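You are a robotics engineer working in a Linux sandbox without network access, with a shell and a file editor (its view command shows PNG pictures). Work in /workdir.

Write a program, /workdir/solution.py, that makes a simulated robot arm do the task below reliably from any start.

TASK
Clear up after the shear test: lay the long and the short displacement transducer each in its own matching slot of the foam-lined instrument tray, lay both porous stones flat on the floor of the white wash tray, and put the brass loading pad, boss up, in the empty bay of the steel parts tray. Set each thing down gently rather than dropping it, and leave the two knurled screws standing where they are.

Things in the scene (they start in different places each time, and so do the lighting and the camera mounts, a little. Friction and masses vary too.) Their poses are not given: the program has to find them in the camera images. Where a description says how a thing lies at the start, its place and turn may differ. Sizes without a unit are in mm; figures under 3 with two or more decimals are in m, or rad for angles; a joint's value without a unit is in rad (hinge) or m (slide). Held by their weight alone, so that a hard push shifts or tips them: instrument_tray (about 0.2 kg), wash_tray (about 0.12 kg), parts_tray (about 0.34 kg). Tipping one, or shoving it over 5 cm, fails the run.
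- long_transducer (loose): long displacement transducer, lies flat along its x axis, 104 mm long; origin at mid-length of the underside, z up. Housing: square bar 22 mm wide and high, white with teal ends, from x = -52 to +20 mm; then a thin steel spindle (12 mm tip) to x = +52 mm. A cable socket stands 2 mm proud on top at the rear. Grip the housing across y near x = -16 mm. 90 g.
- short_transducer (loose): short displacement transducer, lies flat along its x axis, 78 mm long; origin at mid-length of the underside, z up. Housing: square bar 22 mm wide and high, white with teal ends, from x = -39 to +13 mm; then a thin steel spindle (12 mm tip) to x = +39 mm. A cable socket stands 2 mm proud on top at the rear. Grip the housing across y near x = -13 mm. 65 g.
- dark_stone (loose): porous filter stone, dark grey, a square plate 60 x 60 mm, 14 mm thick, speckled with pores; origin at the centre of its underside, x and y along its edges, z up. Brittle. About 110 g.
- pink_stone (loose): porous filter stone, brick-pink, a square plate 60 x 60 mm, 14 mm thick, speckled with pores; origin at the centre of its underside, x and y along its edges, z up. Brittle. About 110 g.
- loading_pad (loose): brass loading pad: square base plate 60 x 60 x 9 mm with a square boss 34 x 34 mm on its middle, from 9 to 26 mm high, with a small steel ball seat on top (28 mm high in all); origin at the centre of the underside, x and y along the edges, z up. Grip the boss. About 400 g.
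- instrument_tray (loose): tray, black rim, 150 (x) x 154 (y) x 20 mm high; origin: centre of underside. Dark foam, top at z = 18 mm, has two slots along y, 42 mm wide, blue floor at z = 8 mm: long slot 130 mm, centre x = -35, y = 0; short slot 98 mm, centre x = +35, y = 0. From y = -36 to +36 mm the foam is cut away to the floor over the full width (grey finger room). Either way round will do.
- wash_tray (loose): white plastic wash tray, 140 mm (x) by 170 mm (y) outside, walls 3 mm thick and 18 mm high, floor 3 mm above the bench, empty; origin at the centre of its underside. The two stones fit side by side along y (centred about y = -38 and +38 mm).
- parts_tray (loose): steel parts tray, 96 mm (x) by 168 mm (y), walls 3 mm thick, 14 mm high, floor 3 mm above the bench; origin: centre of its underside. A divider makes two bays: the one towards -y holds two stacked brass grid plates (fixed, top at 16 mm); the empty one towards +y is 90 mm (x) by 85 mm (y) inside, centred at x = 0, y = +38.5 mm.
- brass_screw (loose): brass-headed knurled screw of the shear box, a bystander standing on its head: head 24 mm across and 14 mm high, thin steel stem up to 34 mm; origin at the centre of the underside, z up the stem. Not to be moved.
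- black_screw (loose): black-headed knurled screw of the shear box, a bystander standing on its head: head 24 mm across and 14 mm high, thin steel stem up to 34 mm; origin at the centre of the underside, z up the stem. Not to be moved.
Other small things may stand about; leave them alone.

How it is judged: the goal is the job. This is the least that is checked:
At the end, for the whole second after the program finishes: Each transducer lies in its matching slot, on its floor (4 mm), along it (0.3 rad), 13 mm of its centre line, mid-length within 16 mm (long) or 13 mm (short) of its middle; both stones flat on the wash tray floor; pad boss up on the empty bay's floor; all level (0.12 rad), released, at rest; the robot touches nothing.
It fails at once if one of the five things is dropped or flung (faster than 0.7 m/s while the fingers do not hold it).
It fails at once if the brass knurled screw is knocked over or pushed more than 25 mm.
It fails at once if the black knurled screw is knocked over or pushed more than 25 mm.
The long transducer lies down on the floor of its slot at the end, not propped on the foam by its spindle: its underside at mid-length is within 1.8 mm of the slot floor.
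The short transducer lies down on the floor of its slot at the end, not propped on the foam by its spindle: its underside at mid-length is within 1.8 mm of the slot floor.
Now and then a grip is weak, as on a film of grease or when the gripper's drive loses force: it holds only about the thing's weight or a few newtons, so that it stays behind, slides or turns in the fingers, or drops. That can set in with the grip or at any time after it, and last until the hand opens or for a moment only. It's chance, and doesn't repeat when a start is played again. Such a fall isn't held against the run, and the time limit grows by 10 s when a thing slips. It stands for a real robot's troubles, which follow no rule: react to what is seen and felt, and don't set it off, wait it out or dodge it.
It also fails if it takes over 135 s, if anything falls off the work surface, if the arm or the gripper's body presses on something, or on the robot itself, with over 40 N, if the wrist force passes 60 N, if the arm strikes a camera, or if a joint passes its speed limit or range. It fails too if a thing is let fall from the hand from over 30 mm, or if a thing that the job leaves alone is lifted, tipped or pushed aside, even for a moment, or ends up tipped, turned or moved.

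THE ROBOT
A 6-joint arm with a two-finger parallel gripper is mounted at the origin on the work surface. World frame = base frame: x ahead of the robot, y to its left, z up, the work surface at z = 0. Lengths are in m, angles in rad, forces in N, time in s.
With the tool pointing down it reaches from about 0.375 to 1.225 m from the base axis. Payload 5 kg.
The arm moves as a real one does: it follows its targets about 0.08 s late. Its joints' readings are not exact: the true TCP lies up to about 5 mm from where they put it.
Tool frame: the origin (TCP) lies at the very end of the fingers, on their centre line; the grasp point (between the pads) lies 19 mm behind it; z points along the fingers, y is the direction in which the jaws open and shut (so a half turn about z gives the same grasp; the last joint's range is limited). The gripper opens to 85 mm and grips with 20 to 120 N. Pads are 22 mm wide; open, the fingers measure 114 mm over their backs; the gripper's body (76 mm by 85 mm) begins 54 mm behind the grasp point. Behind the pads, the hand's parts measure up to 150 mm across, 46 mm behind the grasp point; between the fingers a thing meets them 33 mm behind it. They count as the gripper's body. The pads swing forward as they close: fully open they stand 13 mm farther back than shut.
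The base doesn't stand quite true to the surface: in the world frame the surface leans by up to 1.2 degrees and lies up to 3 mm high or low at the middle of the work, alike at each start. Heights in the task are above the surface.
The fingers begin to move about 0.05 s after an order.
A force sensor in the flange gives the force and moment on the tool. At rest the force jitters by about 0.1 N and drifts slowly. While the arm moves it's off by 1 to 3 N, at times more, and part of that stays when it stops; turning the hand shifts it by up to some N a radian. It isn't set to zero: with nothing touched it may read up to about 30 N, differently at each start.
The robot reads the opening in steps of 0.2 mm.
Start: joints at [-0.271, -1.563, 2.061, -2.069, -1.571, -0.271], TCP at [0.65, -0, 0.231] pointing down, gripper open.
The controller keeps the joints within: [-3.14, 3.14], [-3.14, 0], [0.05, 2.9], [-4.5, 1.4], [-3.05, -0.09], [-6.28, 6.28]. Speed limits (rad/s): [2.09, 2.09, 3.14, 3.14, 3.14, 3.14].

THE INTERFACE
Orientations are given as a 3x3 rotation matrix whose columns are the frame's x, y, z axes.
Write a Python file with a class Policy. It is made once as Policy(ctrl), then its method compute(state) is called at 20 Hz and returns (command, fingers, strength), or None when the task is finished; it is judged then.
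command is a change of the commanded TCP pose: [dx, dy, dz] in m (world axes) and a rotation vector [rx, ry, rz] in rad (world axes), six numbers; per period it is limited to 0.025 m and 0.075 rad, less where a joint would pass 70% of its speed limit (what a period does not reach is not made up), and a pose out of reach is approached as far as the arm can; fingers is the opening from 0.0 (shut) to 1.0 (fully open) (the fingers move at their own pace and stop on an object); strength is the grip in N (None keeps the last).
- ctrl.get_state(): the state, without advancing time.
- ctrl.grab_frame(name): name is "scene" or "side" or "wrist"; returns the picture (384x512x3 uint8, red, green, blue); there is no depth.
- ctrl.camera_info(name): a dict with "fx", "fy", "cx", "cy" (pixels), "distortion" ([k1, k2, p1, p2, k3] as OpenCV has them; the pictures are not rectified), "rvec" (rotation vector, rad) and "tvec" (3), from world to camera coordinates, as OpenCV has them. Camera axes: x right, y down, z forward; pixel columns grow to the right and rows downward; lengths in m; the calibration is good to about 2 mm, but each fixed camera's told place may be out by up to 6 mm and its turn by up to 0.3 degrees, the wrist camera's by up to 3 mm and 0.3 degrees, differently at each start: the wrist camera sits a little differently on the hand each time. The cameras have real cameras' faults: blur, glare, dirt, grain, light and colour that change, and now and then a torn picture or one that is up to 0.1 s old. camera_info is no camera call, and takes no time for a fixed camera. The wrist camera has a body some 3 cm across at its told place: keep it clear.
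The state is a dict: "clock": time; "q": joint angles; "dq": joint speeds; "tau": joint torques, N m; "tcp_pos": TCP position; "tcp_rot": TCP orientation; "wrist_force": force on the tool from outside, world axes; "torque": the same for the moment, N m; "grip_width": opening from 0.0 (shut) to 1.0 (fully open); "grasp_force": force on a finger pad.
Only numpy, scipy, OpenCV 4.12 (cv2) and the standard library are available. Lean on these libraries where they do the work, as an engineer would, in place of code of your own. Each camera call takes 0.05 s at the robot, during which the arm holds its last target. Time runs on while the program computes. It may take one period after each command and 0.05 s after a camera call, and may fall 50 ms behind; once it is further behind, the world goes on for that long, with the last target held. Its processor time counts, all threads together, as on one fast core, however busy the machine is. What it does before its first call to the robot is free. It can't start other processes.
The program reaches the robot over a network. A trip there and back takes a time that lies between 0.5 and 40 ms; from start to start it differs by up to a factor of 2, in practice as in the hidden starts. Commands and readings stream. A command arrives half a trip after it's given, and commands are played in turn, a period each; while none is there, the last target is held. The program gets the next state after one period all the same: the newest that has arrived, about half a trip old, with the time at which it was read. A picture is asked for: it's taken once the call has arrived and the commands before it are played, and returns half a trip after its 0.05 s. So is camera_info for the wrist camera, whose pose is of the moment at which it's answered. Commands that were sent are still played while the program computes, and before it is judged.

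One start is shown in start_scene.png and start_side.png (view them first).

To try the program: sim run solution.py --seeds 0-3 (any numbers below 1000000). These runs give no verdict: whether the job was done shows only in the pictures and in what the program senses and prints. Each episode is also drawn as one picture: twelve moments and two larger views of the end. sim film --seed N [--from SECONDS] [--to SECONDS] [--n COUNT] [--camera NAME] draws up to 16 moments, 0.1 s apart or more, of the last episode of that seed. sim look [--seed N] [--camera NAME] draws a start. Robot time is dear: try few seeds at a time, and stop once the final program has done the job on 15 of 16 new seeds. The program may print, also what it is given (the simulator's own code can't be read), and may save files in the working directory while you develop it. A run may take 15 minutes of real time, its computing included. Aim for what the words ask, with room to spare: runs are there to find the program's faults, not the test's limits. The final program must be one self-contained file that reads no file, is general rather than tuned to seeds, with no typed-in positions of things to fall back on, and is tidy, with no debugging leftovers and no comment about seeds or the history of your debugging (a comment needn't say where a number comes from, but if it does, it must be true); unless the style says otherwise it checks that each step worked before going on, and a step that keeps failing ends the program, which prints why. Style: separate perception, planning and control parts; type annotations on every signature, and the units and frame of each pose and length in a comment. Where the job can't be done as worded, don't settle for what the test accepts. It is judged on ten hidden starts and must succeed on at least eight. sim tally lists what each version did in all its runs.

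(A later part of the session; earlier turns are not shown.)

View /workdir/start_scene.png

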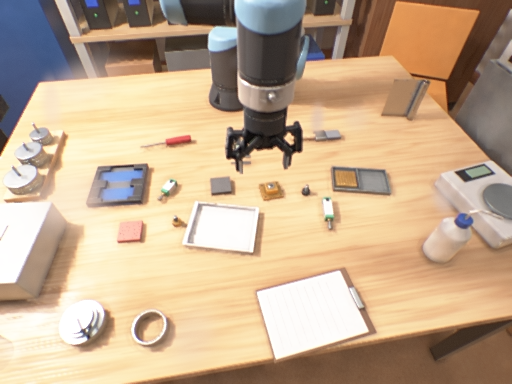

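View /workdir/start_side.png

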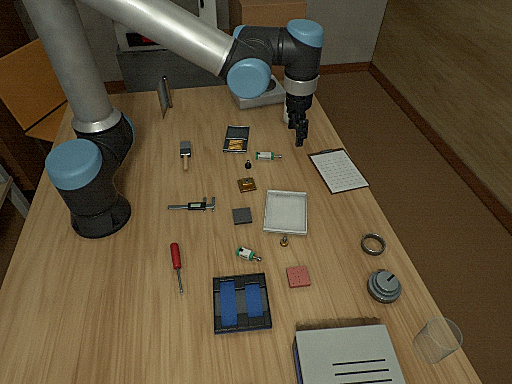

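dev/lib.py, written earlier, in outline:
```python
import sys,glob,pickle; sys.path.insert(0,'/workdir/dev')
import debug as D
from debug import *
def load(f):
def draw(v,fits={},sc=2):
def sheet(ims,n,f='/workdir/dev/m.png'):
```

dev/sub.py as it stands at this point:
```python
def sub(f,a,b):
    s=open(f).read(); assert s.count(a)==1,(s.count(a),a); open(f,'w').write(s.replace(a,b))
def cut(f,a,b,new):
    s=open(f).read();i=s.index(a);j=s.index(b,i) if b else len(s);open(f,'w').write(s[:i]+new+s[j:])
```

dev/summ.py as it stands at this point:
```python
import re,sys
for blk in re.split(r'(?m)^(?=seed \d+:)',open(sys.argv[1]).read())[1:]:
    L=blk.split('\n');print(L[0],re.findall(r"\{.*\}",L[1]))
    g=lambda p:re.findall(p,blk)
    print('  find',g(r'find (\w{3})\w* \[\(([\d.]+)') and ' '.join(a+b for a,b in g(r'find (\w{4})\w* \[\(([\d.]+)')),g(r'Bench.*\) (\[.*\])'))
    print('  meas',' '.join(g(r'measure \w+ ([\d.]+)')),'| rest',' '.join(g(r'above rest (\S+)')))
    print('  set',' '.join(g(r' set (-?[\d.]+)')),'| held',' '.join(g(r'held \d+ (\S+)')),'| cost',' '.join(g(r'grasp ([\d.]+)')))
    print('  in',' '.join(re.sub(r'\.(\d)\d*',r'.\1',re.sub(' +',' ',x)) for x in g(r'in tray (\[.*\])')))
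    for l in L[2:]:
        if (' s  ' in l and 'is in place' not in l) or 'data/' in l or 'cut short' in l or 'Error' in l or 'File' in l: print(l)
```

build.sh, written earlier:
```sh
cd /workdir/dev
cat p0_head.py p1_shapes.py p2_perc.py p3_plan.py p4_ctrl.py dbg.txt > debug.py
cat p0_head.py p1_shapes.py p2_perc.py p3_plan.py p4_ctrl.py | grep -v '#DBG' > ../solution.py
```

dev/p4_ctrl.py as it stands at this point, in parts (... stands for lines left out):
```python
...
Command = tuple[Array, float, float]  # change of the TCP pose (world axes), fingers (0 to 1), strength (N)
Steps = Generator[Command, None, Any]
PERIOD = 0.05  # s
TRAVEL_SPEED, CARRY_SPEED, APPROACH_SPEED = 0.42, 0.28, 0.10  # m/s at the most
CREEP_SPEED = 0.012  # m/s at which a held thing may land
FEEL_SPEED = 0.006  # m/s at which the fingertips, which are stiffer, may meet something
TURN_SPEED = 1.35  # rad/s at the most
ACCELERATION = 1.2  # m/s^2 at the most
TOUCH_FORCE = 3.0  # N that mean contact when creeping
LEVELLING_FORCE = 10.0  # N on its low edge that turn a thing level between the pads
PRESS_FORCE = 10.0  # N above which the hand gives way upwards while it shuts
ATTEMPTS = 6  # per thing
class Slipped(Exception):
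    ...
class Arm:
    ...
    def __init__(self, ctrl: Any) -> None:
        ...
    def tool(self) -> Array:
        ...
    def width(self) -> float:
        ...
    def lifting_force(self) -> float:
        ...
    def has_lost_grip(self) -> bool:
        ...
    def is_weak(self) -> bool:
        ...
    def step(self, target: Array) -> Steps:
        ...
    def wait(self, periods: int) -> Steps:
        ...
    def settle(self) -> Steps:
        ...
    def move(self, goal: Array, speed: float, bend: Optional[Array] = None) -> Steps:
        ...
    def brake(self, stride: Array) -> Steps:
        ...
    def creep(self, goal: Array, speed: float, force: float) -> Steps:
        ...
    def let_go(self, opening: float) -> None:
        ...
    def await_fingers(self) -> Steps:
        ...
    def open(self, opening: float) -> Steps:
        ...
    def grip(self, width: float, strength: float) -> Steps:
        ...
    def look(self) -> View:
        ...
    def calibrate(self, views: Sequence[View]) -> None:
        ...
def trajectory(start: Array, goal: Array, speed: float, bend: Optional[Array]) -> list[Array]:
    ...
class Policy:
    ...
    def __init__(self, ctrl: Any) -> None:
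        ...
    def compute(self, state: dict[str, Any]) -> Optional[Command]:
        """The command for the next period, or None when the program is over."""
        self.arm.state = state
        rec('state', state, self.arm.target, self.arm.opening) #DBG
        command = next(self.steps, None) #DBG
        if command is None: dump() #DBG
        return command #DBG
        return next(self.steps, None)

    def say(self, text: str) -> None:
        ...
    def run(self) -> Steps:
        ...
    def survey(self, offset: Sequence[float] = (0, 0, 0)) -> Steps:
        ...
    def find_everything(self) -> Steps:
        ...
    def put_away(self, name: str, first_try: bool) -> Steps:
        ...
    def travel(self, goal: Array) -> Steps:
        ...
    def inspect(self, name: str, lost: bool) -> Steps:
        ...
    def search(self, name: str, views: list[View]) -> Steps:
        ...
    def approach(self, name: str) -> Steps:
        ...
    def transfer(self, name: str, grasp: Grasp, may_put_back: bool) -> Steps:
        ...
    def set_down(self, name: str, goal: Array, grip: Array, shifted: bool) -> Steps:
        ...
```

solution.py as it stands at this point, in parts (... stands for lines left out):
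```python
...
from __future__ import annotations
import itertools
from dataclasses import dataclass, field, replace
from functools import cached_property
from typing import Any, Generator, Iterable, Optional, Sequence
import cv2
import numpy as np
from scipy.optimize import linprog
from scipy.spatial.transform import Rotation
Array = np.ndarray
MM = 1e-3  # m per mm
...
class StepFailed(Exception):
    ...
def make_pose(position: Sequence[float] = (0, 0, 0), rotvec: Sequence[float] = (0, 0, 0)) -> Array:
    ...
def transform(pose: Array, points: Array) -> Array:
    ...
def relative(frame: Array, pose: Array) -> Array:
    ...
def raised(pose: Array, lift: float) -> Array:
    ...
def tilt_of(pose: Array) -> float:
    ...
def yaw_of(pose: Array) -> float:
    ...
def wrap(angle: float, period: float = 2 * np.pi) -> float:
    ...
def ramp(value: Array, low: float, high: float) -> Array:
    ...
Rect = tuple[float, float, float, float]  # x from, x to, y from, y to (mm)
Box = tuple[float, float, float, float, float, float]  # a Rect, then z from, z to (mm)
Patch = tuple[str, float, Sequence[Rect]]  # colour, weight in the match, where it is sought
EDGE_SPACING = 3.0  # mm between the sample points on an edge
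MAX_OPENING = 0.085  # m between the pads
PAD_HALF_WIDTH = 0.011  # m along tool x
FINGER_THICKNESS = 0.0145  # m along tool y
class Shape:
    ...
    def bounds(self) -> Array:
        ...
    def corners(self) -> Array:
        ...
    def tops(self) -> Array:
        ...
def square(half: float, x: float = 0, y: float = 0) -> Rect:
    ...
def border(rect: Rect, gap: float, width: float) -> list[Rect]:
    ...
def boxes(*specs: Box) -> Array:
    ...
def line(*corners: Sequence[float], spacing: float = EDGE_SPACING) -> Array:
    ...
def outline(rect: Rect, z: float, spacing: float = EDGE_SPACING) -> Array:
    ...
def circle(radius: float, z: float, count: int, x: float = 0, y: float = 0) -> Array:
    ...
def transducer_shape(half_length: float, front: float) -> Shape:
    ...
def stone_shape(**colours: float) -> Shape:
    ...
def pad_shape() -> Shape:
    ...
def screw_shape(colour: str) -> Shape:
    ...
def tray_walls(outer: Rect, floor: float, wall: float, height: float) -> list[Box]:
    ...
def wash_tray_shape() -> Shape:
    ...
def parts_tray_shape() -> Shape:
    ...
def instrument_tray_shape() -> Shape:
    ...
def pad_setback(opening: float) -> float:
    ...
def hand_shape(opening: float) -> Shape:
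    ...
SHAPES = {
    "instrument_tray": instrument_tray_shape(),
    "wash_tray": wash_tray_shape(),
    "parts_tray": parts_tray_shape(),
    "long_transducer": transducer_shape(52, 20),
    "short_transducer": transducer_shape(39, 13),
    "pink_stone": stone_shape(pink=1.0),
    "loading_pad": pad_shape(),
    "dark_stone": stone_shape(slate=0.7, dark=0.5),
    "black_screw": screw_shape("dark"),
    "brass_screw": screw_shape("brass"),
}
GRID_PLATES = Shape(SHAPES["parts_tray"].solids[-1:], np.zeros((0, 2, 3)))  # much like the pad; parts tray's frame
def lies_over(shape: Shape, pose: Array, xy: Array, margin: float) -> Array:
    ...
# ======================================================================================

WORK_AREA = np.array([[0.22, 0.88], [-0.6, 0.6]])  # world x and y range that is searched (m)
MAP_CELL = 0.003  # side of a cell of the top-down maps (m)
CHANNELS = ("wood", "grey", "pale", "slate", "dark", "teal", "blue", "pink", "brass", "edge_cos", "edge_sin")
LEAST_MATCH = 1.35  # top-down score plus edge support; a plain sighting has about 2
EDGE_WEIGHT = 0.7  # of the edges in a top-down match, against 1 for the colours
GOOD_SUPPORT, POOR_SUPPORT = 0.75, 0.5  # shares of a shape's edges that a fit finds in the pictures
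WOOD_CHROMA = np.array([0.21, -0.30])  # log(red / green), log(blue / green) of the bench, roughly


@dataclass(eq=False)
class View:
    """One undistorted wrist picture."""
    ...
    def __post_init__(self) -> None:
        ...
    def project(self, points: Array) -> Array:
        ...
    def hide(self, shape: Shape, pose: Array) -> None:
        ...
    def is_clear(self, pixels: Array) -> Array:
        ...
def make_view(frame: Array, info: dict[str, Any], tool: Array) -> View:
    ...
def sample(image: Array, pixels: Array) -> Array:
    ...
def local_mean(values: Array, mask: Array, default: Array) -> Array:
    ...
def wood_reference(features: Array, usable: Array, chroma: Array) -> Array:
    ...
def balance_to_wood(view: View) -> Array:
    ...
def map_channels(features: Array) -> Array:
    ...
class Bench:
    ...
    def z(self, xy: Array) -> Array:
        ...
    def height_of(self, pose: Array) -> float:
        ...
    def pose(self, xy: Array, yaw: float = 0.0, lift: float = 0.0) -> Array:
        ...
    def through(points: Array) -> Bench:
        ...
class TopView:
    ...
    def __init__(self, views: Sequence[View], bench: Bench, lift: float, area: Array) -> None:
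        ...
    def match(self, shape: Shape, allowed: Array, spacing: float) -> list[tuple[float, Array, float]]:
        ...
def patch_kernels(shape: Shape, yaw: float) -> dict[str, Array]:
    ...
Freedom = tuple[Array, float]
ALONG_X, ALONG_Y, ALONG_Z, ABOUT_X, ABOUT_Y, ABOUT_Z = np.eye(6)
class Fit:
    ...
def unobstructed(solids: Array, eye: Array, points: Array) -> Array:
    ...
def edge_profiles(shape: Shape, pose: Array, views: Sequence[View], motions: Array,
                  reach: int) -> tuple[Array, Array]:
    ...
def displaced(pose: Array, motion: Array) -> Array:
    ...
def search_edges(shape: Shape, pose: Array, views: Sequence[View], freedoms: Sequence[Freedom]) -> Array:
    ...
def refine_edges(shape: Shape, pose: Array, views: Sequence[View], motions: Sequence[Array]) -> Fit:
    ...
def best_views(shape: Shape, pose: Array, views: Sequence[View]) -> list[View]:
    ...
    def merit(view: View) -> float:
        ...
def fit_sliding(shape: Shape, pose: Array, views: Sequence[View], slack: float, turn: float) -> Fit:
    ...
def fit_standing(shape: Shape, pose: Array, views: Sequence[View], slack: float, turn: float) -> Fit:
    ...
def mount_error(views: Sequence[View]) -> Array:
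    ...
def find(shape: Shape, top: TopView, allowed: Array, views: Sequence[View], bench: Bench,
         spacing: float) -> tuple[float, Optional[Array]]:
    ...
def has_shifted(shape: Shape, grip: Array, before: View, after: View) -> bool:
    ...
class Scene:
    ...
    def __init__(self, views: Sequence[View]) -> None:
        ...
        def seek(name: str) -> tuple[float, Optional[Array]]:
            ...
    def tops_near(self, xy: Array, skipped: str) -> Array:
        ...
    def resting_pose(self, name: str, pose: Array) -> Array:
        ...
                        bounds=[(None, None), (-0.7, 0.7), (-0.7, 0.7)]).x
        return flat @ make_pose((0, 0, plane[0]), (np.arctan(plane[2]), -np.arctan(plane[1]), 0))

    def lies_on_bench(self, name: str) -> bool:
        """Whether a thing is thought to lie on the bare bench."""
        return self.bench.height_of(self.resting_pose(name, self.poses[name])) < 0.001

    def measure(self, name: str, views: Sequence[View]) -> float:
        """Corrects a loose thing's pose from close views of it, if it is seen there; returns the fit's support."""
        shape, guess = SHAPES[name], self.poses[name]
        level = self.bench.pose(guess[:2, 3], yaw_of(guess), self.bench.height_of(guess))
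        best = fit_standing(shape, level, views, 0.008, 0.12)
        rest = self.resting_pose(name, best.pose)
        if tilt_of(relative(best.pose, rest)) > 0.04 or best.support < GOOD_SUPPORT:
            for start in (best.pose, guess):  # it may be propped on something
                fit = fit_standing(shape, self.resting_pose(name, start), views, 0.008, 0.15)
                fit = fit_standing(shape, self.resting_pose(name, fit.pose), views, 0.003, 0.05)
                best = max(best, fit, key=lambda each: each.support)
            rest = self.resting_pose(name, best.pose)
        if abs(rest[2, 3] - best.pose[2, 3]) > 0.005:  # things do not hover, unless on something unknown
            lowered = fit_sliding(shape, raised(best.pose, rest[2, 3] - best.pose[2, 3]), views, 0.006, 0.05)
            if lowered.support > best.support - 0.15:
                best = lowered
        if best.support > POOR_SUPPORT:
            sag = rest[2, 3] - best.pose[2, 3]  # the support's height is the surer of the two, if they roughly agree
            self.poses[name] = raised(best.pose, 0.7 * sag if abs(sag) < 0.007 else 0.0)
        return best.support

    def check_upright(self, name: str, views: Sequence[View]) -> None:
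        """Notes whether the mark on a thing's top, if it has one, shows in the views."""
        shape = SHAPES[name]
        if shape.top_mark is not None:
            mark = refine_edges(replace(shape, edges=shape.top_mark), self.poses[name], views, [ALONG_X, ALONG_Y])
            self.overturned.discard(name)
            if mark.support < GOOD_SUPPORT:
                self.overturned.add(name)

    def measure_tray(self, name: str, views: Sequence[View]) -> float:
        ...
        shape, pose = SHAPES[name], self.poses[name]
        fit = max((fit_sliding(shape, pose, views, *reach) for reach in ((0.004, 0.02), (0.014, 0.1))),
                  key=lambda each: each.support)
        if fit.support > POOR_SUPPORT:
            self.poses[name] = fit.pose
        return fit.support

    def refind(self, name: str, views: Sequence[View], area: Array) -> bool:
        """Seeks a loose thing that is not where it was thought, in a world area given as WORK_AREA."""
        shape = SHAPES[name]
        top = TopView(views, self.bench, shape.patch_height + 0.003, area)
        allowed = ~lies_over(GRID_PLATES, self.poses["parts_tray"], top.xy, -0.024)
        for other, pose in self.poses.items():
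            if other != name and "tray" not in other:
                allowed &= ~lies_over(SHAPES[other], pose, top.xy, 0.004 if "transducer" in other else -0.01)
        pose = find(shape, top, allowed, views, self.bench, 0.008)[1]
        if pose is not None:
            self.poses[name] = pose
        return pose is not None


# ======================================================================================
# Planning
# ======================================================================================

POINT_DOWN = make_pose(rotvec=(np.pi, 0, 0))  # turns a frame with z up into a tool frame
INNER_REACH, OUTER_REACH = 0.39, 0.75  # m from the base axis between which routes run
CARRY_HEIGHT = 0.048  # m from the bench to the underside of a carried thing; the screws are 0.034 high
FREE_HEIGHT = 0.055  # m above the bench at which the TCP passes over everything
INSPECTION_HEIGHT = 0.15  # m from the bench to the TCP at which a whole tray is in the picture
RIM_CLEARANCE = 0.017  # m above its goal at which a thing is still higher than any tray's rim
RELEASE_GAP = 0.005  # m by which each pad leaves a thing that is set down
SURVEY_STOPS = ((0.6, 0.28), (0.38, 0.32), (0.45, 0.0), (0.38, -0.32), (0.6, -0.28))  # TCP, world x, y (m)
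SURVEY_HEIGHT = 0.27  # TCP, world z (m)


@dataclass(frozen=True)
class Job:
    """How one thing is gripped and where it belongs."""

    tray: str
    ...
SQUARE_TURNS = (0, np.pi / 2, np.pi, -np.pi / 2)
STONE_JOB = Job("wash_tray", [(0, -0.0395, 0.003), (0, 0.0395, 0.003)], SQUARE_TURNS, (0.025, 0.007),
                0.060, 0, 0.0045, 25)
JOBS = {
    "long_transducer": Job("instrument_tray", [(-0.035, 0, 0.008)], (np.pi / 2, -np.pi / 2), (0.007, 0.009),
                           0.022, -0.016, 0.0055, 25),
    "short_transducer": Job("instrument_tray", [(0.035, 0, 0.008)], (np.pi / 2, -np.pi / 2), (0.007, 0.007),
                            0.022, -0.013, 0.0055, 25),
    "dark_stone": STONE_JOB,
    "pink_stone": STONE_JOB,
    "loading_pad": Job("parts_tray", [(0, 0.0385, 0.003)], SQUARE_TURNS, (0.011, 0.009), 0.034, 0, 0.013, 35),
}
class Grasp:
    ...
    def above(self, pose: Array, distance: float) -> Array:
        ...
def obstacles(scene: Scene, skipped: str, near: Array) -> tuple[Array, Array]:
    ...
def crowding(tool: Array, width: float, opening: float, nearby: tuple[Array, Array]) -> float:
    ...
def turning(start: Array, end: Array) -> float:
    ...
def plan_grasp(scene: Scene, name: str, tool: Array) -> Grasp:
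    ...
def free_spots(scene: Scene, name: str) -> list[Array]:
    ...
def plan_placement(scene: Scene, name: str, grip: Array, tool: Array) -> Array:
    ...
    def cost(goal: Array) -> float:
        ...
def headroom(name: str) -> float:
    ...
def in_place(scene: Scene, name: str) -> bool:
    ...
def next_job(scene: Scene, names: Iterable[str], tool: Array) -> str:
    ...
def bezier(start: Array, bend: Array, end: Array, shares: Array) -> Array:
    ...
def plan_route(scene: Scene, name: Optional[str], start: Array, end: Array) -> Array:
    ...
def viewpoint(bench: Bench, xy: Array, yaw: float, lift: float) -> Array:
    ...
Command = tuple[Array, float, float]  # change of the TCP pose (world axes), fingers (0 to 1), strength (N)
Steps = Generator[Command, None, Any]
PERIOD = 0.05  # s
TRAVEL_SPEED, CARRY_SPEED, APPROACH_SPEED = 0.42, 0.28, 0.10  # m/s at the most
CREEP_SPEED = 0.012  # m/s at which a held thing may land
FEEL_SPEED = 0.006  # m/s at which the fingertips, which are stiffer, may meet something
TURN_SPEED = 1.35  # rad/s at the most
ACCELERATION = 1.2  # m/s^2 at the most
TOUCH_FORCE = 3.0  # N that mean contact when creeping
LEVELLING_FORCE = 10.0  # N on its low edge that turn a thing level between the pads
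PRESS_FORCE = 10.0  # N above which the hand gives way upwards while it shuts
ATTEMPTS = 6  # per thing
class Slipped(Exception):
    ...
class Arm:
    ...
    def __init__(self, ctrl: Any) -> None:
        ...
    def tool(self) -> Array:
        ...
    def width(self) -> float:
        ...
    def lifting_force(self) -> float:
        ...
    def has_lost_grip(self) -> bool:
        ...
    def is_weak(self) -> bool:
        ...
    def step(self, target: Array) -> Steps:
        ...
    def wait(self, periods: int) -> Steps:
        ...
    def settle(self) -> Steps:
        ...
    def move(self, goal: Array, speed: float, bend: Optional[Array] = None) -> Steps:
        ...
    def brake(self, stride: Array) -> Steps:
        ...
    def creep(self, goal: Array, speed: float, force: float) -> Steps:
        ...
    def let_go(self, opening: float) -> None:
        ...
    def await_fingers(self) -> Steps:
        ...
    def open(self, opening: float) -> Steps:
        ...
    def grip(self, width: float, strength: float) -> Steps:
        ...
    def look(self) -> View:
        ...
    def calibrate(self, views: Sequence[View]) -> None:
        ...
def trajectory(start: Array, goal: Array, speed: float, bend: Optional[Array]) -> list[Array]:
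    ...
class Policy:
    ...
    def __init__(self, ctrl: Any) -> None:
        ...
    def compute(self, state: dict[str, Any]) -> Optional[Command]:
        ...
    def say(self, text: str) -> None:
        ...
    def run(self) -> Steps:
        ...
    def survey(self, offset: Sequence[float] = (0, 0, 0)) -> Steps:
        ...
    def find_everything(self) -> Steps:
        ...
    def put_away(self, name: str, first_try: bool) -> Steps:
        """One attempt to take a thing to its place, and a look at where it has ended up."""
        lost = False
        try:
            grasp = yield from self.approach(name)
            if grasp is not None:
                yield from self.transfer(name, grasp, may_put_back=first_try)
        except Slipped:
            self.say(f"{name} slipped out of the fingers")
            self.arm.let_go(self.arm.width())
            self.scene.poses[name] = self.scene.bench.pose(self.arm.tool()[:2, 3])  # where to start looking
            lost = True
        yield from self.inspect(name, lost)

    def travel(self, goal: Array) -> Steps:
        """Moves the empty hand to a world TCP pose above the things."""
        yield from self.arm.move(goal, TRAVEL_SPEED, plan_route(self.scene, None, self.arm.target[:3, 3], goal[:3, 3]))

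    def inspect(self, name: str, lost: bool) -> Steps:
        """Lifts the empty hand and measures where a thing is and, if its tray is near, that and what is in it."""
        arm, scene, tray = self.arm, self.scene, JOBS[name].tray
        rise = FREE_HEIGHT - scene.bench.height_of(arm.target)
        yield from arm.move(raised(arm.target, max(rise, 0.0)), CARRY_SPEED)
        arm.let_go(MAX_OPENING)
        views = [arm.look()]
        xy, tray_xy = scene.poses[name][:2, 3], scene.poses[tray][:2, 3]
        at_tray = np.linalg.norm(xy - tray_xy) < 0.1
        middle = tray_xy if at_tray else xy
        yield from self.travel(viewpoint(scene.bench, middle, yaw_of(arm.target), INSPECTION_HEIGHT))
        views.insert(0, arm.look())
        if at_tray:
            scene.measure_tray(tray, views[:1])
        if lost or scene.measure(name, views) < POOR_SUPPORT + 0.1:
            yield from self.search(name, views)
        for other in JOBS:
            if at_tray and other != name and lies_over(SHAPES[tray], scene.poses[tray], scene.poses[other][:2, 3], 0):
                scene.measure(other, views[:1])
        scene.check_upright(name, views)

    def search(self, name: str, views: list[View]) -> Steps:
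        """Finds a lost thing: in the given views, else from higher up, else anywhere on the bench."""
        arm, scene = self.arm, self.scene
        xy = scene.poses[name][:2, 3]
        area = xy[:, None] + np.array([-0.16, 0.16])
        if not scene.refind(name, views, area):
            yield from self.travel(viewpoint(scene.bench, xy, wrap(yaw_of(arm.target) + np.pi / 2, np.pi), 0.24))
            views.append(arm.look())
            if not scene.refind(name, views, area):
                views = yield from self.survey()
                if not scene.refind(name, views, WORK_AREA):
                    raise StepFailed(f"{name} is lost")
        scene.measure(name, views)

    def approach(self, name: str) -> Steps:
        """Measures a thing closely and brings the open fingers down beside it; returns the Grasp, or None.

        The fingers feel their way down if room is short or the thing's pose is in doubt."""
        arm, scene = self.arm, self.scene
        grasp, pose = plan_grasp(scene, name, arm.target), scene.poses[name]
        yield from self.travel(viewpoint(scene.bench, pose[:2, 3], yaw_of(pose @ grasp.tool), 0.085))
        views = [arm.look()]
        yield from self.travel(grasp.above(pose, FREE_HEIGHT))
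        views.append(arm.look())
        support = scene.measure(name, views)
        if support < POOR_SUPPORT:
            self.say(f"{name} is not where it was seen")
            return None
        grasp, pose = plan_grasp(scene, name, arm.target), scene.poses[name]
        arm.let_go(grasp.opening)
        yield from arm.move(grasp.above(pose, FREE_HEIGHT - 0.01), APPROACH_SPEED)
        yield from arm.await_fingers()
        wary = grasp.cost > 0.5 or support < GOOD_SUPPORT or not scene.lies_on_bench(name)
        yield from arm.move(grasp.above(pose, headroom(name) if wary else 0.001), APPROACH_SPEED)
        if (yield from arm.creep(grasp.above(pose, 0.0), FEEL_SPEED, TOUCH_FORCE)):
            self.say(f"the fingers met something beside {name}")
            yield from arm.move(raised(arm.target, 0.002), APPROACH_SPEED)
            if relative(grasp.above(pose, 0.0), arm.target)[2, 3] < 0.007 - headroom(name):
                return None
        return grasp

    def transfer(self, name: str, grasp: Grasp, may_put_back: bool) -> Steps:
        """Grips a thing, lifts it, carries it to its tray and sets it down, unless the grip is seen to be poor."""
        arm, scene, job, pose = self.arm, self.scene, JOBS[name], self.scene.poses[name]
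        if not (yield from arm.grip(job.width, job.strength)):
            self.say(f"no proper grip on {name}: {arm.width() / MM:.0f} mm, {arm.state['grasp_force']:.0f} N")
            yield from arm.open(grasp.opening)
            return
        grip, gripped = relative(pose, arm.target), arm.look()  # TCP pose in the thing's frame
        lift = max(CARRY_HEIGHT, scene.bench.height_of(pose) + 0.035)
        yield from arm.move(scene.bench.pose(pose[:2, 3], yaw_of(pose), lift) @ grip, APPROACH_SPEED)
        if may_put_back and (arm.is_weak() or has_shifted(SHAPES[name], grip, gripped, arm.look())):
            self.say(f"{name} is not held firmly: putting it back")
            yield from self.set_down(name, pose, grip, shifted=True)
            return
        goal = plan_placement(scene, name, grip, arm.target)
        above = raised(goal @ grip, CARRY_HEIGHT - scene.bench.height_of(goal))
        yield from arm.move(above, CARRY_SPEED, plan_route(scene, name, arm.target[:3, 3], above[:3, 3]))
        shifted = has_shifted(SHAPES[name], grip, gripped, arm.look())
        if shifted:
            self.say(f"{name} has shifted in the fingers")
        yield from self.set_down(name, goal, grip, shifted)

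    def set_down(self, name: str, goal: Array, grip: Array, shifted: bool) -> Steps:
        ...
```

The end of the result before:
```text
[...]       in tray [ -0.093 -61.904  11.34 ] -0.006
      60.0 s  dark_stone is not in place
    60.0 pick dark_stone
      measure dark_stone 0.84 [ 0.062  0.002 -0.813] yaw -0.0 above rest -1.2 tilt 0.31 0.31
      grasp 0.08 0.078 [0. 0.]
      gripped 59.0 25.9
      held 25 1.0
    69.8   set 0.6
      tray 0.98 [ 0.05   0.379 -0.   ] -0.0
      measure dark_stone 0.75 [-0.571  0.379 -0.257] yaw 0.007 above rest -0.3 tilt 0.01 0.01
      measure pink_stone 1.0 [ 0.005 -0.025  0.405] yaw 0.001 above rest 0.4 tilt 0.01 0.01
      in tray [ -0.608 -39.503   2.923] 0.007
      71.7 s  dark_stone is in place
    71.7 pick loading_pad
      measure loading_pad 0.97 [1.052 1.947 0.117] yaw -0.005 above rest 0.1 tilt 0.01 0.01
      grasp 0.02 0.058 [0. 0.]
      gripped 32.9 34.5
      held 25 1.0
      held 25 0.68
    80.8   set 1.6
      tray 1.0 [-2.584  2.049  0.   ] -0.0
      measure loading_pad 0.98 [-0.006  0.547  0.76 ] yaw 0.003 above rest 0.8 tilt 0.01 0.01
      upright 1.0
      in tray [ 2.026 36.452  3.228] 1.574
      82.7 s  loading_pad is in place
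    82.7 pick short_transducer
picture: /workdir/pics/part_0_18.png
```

```bash
cd /workdir; ls -t data | head -5; cat > dev/t12.py <<'E'
from lib import *
D.dbg=lambda *a:0
out=[]
R,V=load('data/r_27893_11824_824.pkl')
out+=[draw(v,sc=2)[0:700,200:800] for v in V if 33.7<v.t<35.7 or 45.3<v.t<49.9]
sheet(out,3)
E
python3 dev/t12.py
```

View /workdir/dev/m.png

View /workdir/pics/part_0_18.png

```text
r_27893_11824_824.pkl
r_27875_11820_124.pkl
r_27872_11825_316.pkl
r_27555_27743_269.pkl
r_27541_27748_965.pkl
```

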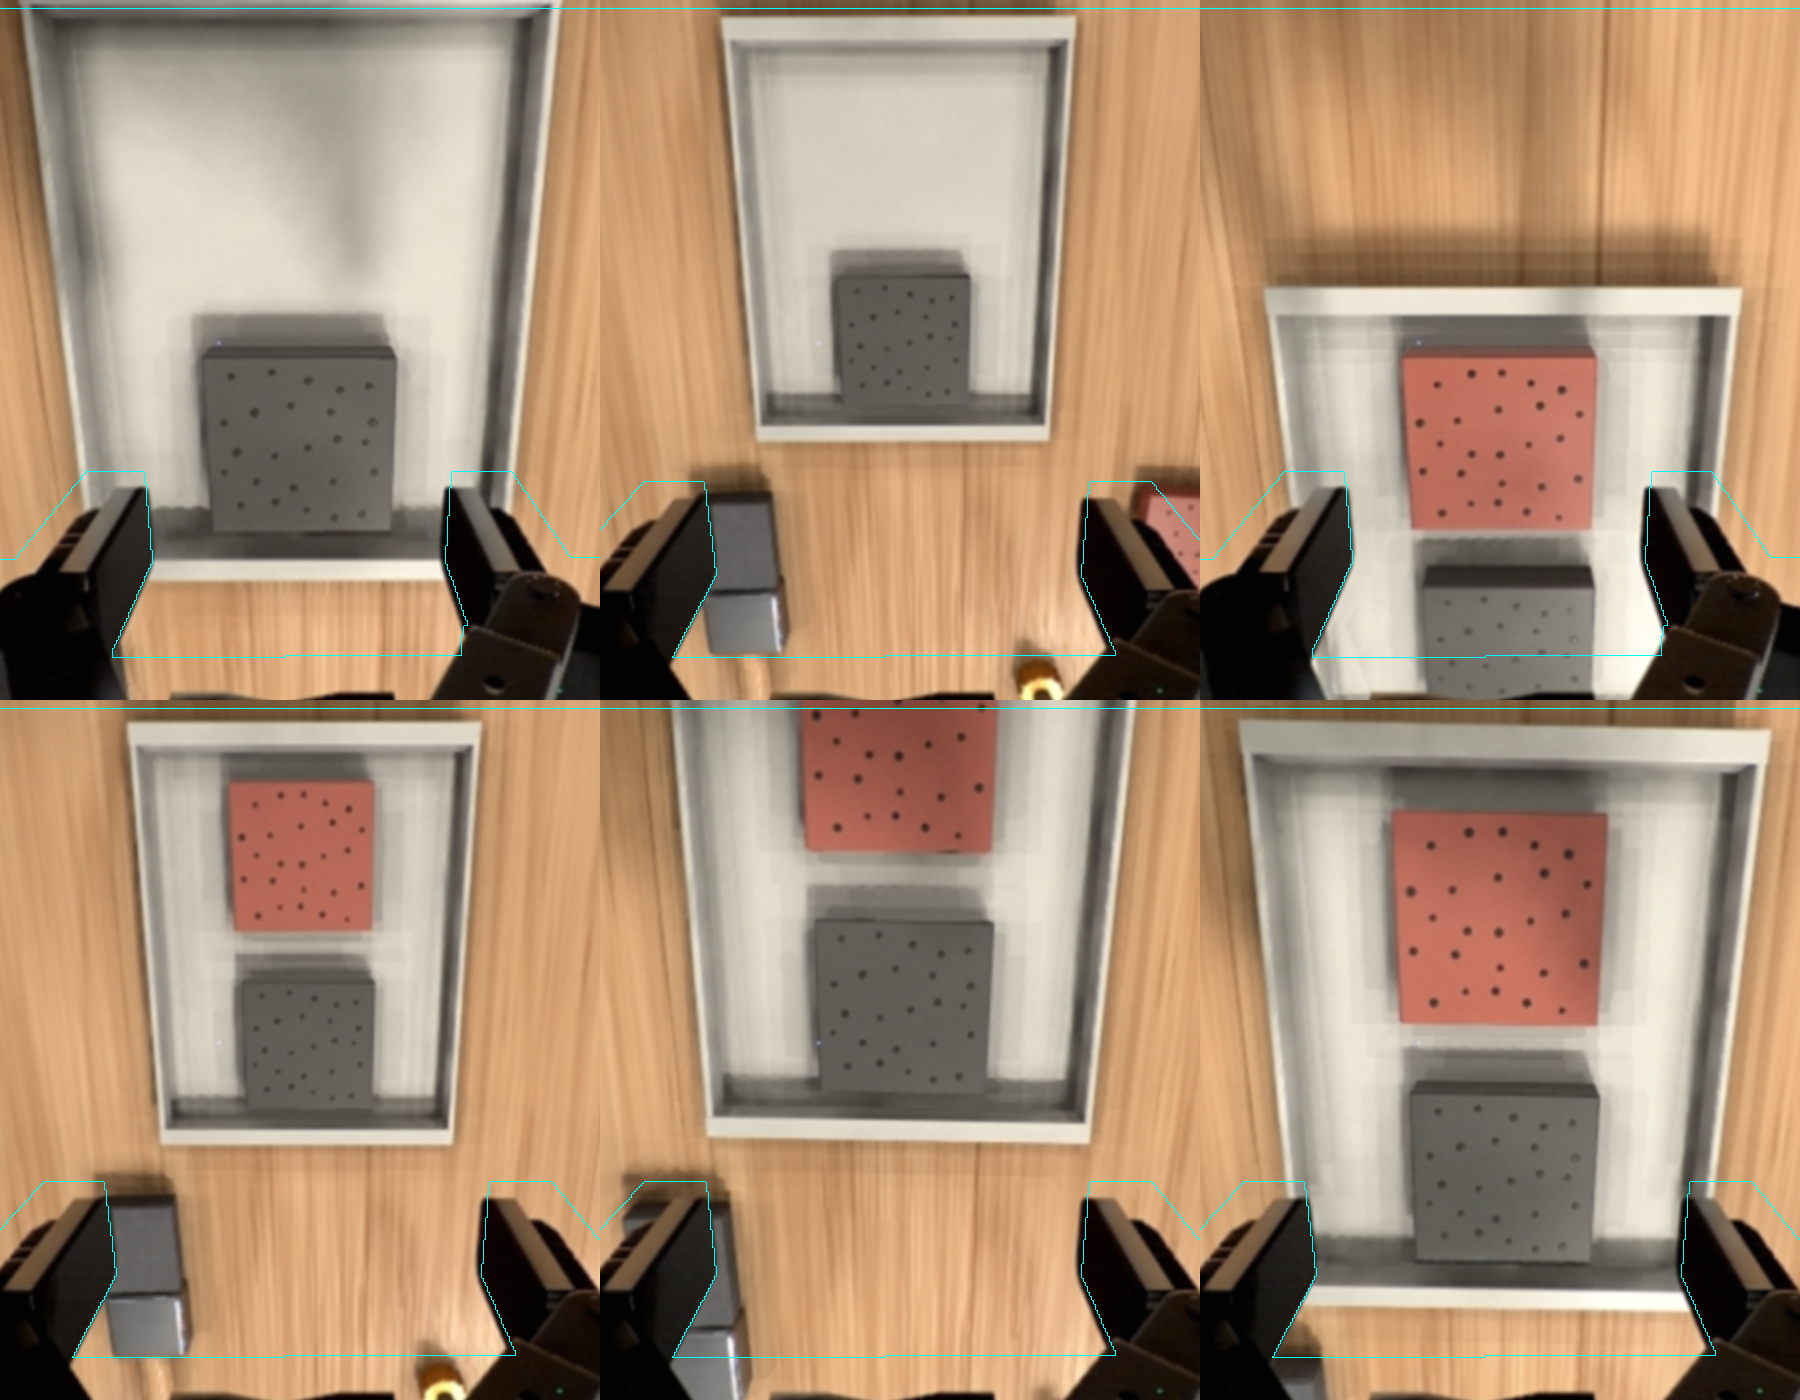

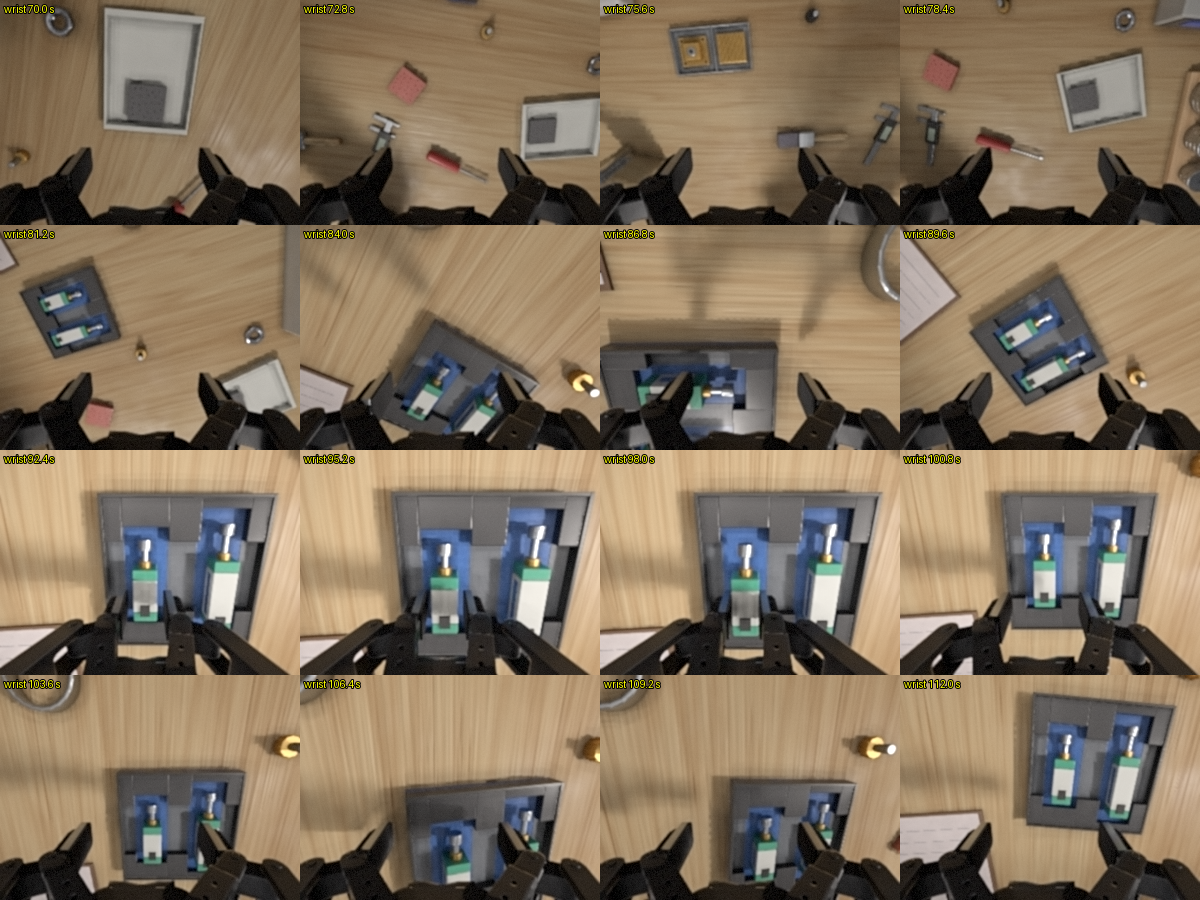

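```bash
cd /workdir/dev; python3 - <<'E'
from sub import *
f='p2_perc.py'
cut(f,"    def measure(self","    def check_upright",'''    def fit_loose(self, name: str, views: Sequence[View]) -> Fit:
        """The best fit of a loose thing near its known pose, whether it lies level or is propped on something."""
        shape, guess = SHAPES[name], self.poses[name]
        level = self.bench.pose(guess[:2, 3], yaw_of(guess), self.bench.height_of(guess))
        best = fit_standing(shape, level, views, 0.008, 0.12)
        if tilt_of(relative(best.pose, self.resting_pose(name, best.pose))) > 0.04 or best.support < GOOD_SUPPORT:
            for start in (best.pose, guess):
                fit = fit_standing(shape, self.resting_pose(name, start), views, 0.008, 0.15)
                fit = fit_standing(shape, self.resting_pose(name, fit.pose), views, 0.003, 0.05)
                best = max(best, fit, key=lambda each: each.support)
        sag = self.resting_pose(name, best.pose)[2, 3] - best.pose[2, 3]
        if abs(sag) > 0.005:  # things do not hover, unless they lie on something unknown
            lowered = fit_sliding(shape, raised(best.pose, sag), views, 0.006, 0.05)
            if lowered.support > best.support - CLEAR_LEAD:
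                return lowered
        return best

    def measure(self, name: str, views: Sequence[View]) -> float:
        """Corrects a loose thing's pose from close views of it, if it is seen there; returns the fit's support."""
        best = self.fit_loose(name, views)
        guess = self.poses[name] #DBG
        expected = fit_sliding(SHAPES[name], self.poses[name], views, 0.002, 0.03)
        elsewhere = np.linalg.norm((best.pose - expected.pose)[:2, 3]) > 0.004
        if elsewhere and best.support < expected.support + CLEAR_LEAD:
            best = expected  # shadows can mimic a thing's edges
        sag = self.resting_pose(name, best.pose)[2, 3] - best.pose[2, 3]
        dbg('  measure', name, round(best.support, 2), relative(guess, best.pose)[:3, 3] * 1e3, 'above rest', round(-sag * 1e3, 1), 'tilt', round(tilt_of(best.pose), 2), 'exp', round(expected.support, 2), elsewhere) #DBG
        if best.support > POOR_SUPPORT:
            # The height of what it lies on is the surer of the two heights, if they roughly agree.
            self.poses[name] = raised(best.pose, 0.7 * sag if abs(sag) < 0.007 else 0.0)
        return best.support

''')
cut(f,"    def refind(",None,'''    def refind(self, name: str, views: Sequence[View], area: Array) -> bool:
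        """Seeks a loose thing that is not where it was thought, in a world area given as WORK_AREA."""
        shape, last = SHAPES[name], self.poses[name][:2, 3]
        top = TopView(views, self.bench, shape.patch_height + 0.003, area)
        allowed = ~lies_over(GRID_PLATES, self.poses["parts_tray"], top.xy, -0.024)
        for other, pose in self.poses.items():
            if other != name and ("tray" not in other or not lies_over(SHAPES[other], pose, last, 0.08)):
                allowed &= ~lies_over(SHAPES[other], pose, top.xy, 0.004 if "transducer" in other else -0.01)
        pose = find(shape, top, allowed, views, self.bench, 0.008)[1]
        if pose is not None:
            self.poses[name] = pose
        return pose is not None

    def locate(self, name: str, views: Sequence[View], area: Array, lost: bool) -> bool:
        """Measures a loose thing where it is expected or, if it shows better there, elsewhere in `area`.

        Returns whether it was seen. The expected pose has the benefit of the doubt unless the thing was `lost`."""
        support = self.measure(name, views)
        expected = self.poses[name]
        if support > GOOD_SUPPORT and not lost:
            return True
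        if self.refind(name, views, area):
            if self.measure(name, views) > max(POOR_SUPPORT, support + (-0.05 if lost else CLEAR_LEAD)):
                return True
        self.poses[name] = expected
        return support > POOR_SUPPORT + (0.1 if lost else 0.0)


''')
sub(f,"GOOD_SUPPORT, POOR_SUPPORT = 0.75, 0.5  # shares of a shape's edges that a fit finds in the pictures","GOOD_SUPPORT, POOR_SUPPORT = 0.75, 0.45  # shares of a shape's edges that a fit finds in the pictures\nCLEAR_LEAD = 0.15  # support by which an unlikely fit must beat a likely one")
f='p4_ctrl.py'
cut(f,"    def search(","    def approach(",'''    def search(self, name: str, views: list[View], lost: bool) -> Steps:
        """Locates a thing: in the given views, else from higher up, else anywhere on the bench."""
        arm, scene = self.arm, self.scene
        xy = scene.poses[name][:2, 3]
        area = xy[:, None] + np.array([-0.16, 0.16])
        if scene.locate(name, views, area, lost):
            return
        yield from self.travel(viewpoint(scene.bench, xy, wrap(yaw_of(arm.target) + np.pi / 2, np.pi), 0.24))
        if scene.locate(name, [*views, arm.look()], area, lost):
            return
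        if not scene.locate(name, (yield from self.survey()), WORK_AREA, lost):
            raise StepFailed(f"{name} is lost")

''')
sub(f,"""        if lost or scene.measure(name, views) < POOR_SUPPORT + 0.1:
            yield from self.search(name, views)
""","""        yield from self.search(name, views, lost)
""")
cut(f,"        lost = False\n","    def travel(",'''        arm, scene = self.arm, self.scene
        grasp = yield from self.approach(name)
        released = False
        if grasp is not None:
            try:
                released = yield from self.transfer(name, grasp, may_put_back=first_try)
            except Slipped:
                self.say(f"{name} slipped out of the fingers")
                arm.let_go(arm.width())
                scene.poses[name] = scene.resting_pose(name, arm.tool() @ np.linalg.inv(grasp.tool))
        yield from self.inspect(name, lost=not released)

''')
sub(f,'''unless the grip is seen to be poor."""''','''unless the grip is seen to be poor.

        Returns whether the thing was set down, be it in its tray or back where it lay."""''')
sub(f,"""            yield from arm.open(grasp.opening)
            return
""","""            yield from arm.open(grasp.opening)
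            return False
""")
sub(f,"""shifted=True)
            return
""","""shifted=True)
            return True
""")
sub(f,"""        yield from self.set_down(name, goal, grip, shifted)
""","""        yield from self.set_down(name, goal, grip, shifted)
        return True
""")
sub(f,"if command is None: dump() #DBG","if command is None or (len(REC) > 2300 and len(REC) % 200 == 0): dump() #DBG")
E
sh build.sh; cd ..; awk 'length>120{print FILENAME": "FNR}' solution.py; sim run dev/debug.py --seeds 18,301,28,302 > dev/out.txt; python3 dev/summ.py dev/out.txt; grep 'measure dark' dev/out.txt
```

```text
seed 18: ran (73.02 s, 5.47 s of it while the program computed) ["{'wrist_N': 22.54, 'joint_speed': 0.58}"]
  find inst2.33 wash2.1 part2.34 long2.16 shor2.0 pink2.36 load2.0 dark2.02 blac2.14 bras1.84 bras1.62 bras1.53 dark1.36 ['[ 0.9 -0.6 -0.4  0.7 -1.2 -1.2  0.5  0.5 -0.3  6.1]']
  meas 0.89 0.99 0.98 0.97 0.98 0.98 0.99 1.0 0.6 0.6 0.89 0.95 0.47 | rest -3.6 -2.6 -1.1 1.2 -2.2 -0.7 -3.7 0.2 -0.7 -0.7 -0.5 -1.5 1.3
  set -0.6 1.5 -1.2 -0.0 -0.7 | held 1.0 0.43 1.0 0.96 0.94 0.35 1.0 1.0 1.0 1.0 | cost 0.02 0.02 0.02 0.02 0.02
  in [36.2 1.0 7.2 ] [ 0.5 38.4 3.3] [-35.9 -0.5 7.7] [ 1.2 41.1 2.7] [ -0.3 -39.0 2.5]
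      71.5 s  done: all five things were seen in their places
    data/r_28068_26344_128.pkl
seed 301: ran (72.97 s, 5.28 s of it while the program computed) ["{'wrist_N': 16.68, 'joint_speed': 0.48}"]
  find inst2.32 wash2.49 part2.51 long2.11 shor2.05 pink2.28 load2.19 dark2.52 blac1.9 bras1.91 dark1.54 ['[ 1.1 -0.4 -2.8  0.3  0.5  0.8 -1.9  1.  -2.3 -0.7]']
  meas 0.98 0.99 0.95 0.68 0.49 0.89 1.0 0.57 0.97 0.98 0.96 0.99 1.0 | rest -0.1 -0.1 0.9 0.3 0.0 -0.7 -2.0 0.1 0.1 0.7 -0.5 1.3 -1.3
  set -1.6 -2.2 -1.5 1.6 1.2 | held 1.0 1.0 1.0 1.0 1.0 1.0 1.0 0.68 1.0 0.88 | cost 0.02 0.02 0.02 0.02 0.02
  in [-33.9 -0.2 7.9] [ 1.2 -41.0 3.0] [-0.4 39.5 2.4 ] [ 2.0 36.4 3.2] [34.8 0.3 8.3]
      71.5 s  done: all five things were seen in their places
    data/r_28067_26347_240.pkl
seed 28: ran (82.73 s, 5.95 s of it while the program computed) ["{'wrist_N': 28.1, 'joint_speed': 0.54}"]
  find inst2.33 wash1.71 part1.98 long2.04 shor1.99 pink2.4 load1.74 dark2.24 blac2.03 bras1.85 bras1.54 long2.16 dark1.52 ['[-0.7  0.3  0.1  0.2 -1.8  1.5 -2.2  0.3 -0.8  0.6]']
  meas 0.97 0.99 0.99 0.98 0.98 0.86 0.89 0.97 0.96 1.0 0.88 0.96 0.96 0.59 0.6 1.0 | rest -1.8 -1.6 -1.6 -1.8 0.2 0.2 1.3 -1.6 0.1 0.9 -1.0 -2.2 -0.3 0.3 0.4 3.8
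  set 0.5 1.2 -3.9 2.7 1.2 | held 0.81 1.0 0.92 1.0 0.43 0.96 0.0 1.0 0.76 | cost 0.02 0.02 0.02 0.03 0.02 0.02
  in [-187.6 247.2 -0.4] [-32.5 1.8 8.0] [ 1.1 -38.4 3.3] [34.3 -4.3 8.0] [ 1.8 39.4 2.3] [-0.8 39.2 3.0]
      18.8 s  no proper grip on long_transducer: 22 mm, 12 N
      20.8 s  long_transducer is not in place
      63.3 s  loading_pad has shifted in the fingers
      80.9 s  done: all five things were seen in their places
    data/r_28083_26348_629.pkl
seed 302: ran (71.42 s, 5.16 s of it while the program computed) ["{'wrist_N': 24.37, 'joint_speed': 0.69}"]
  find inst2.28 wash2.44 part2.37 long1.86 shor2.0 pink2.37 load2.14 dark2.29 blac2.11 bras1.95 dark1.65 ['[ 1.1  0.4 -1.5  0.3 -0.3  0.4 -1.  -0.2 -1.9  0.6]']
  meas 0.97 0.99 0.95 0.98 1.0 0.88 0.97 0.98 0.98 0.94 0.74 0.74 1.0 | rest -2.6 -2.0 -1.8 -0.6 -0.1 -0.1 -0.2 -1.1 -0.4 0.2 0.6 0.6 2.3
  set -0.1 0.6 0.5 0.4 -0.0 | held 1.0 0.55 1.0 0.56 1.0 1.0 1.0 0.88 1.0 1.0 | cost 0.02 0.02 0.02 0.02 0.02
  in [36.4 0.9 7.3] [-36.3 -2.4 7.8] [ -0.6 -37.6 2.9 ] [ 0.5 35.8 2.8] [ 0.6 39.2 3.1]
      69.7 s  done: all five things were seen in their places
    data/r_28069_26349_724.pkl
      measure dark_stone 1.0 [-1.408 -1.515  0.231] above rest 0.2 tilt 0.02 exp 1.0 False
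      measure dark_stone 0.6 [-0.458  0.521 -0.742] above rest -0.7 tilt 0.02 exp 0.58 False
      measure dark_stone 0.6 [-0.     0.002 -0.003] above rest -0.7 tilt 0.02 exp 0.58 False
      measure dark_stone 0.47 [ 0.107 -0.622  1.54 ] above rest 1.3 tilt 0.02 exp 0.47 False
      measure dark_stone 0.95 [-1.411  0.98   0.866] above rest 0.9 tilt 0.01 exp 0.95 False
      measure dark_stone 0.68 [-0.601  0.48   0.299] above rest 0.3 tilt 0.01 exp 0.69 False
      measure dark_stone 0.49 [ 0.109 -0.093 -6.088] above rest 0.0 tilt 0.01 exp 0.56 False
      measure dark_stone 0.57 [ 0.074 -0.699 -0.   ] above rest 0.1 tilt 0.01 exp 0.57 True
      measure dark_stone 0.96 [-0.126  1.971 -0.27 ] above rest -0.3 tilt 0.02 exp 0.96 False
      measure dark_stone 0.59 [ 0.234 -0.461  0.291] above rest 0.3 tilt 0.02 exp 0.61 False
      measure dark_stone 0.6 [-0.005  0.     0.006] above rest 0.4 tilt 0.02 exp 0.6 False
      measure dark_stone 0.94 [-0.251  3.034  0.185] above rest 0.2 tilt 0.02 exp 0.94 False
      measure dark_stone 0.74 [-0.095  0.12   0.633] above rest 0.6 tilt 0.02 exp 0.74 False
      measure dark_stone 0.74 [0.001 0.    0.002] above rest 0.6 tilt 0.02 exp 0.74 False
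```

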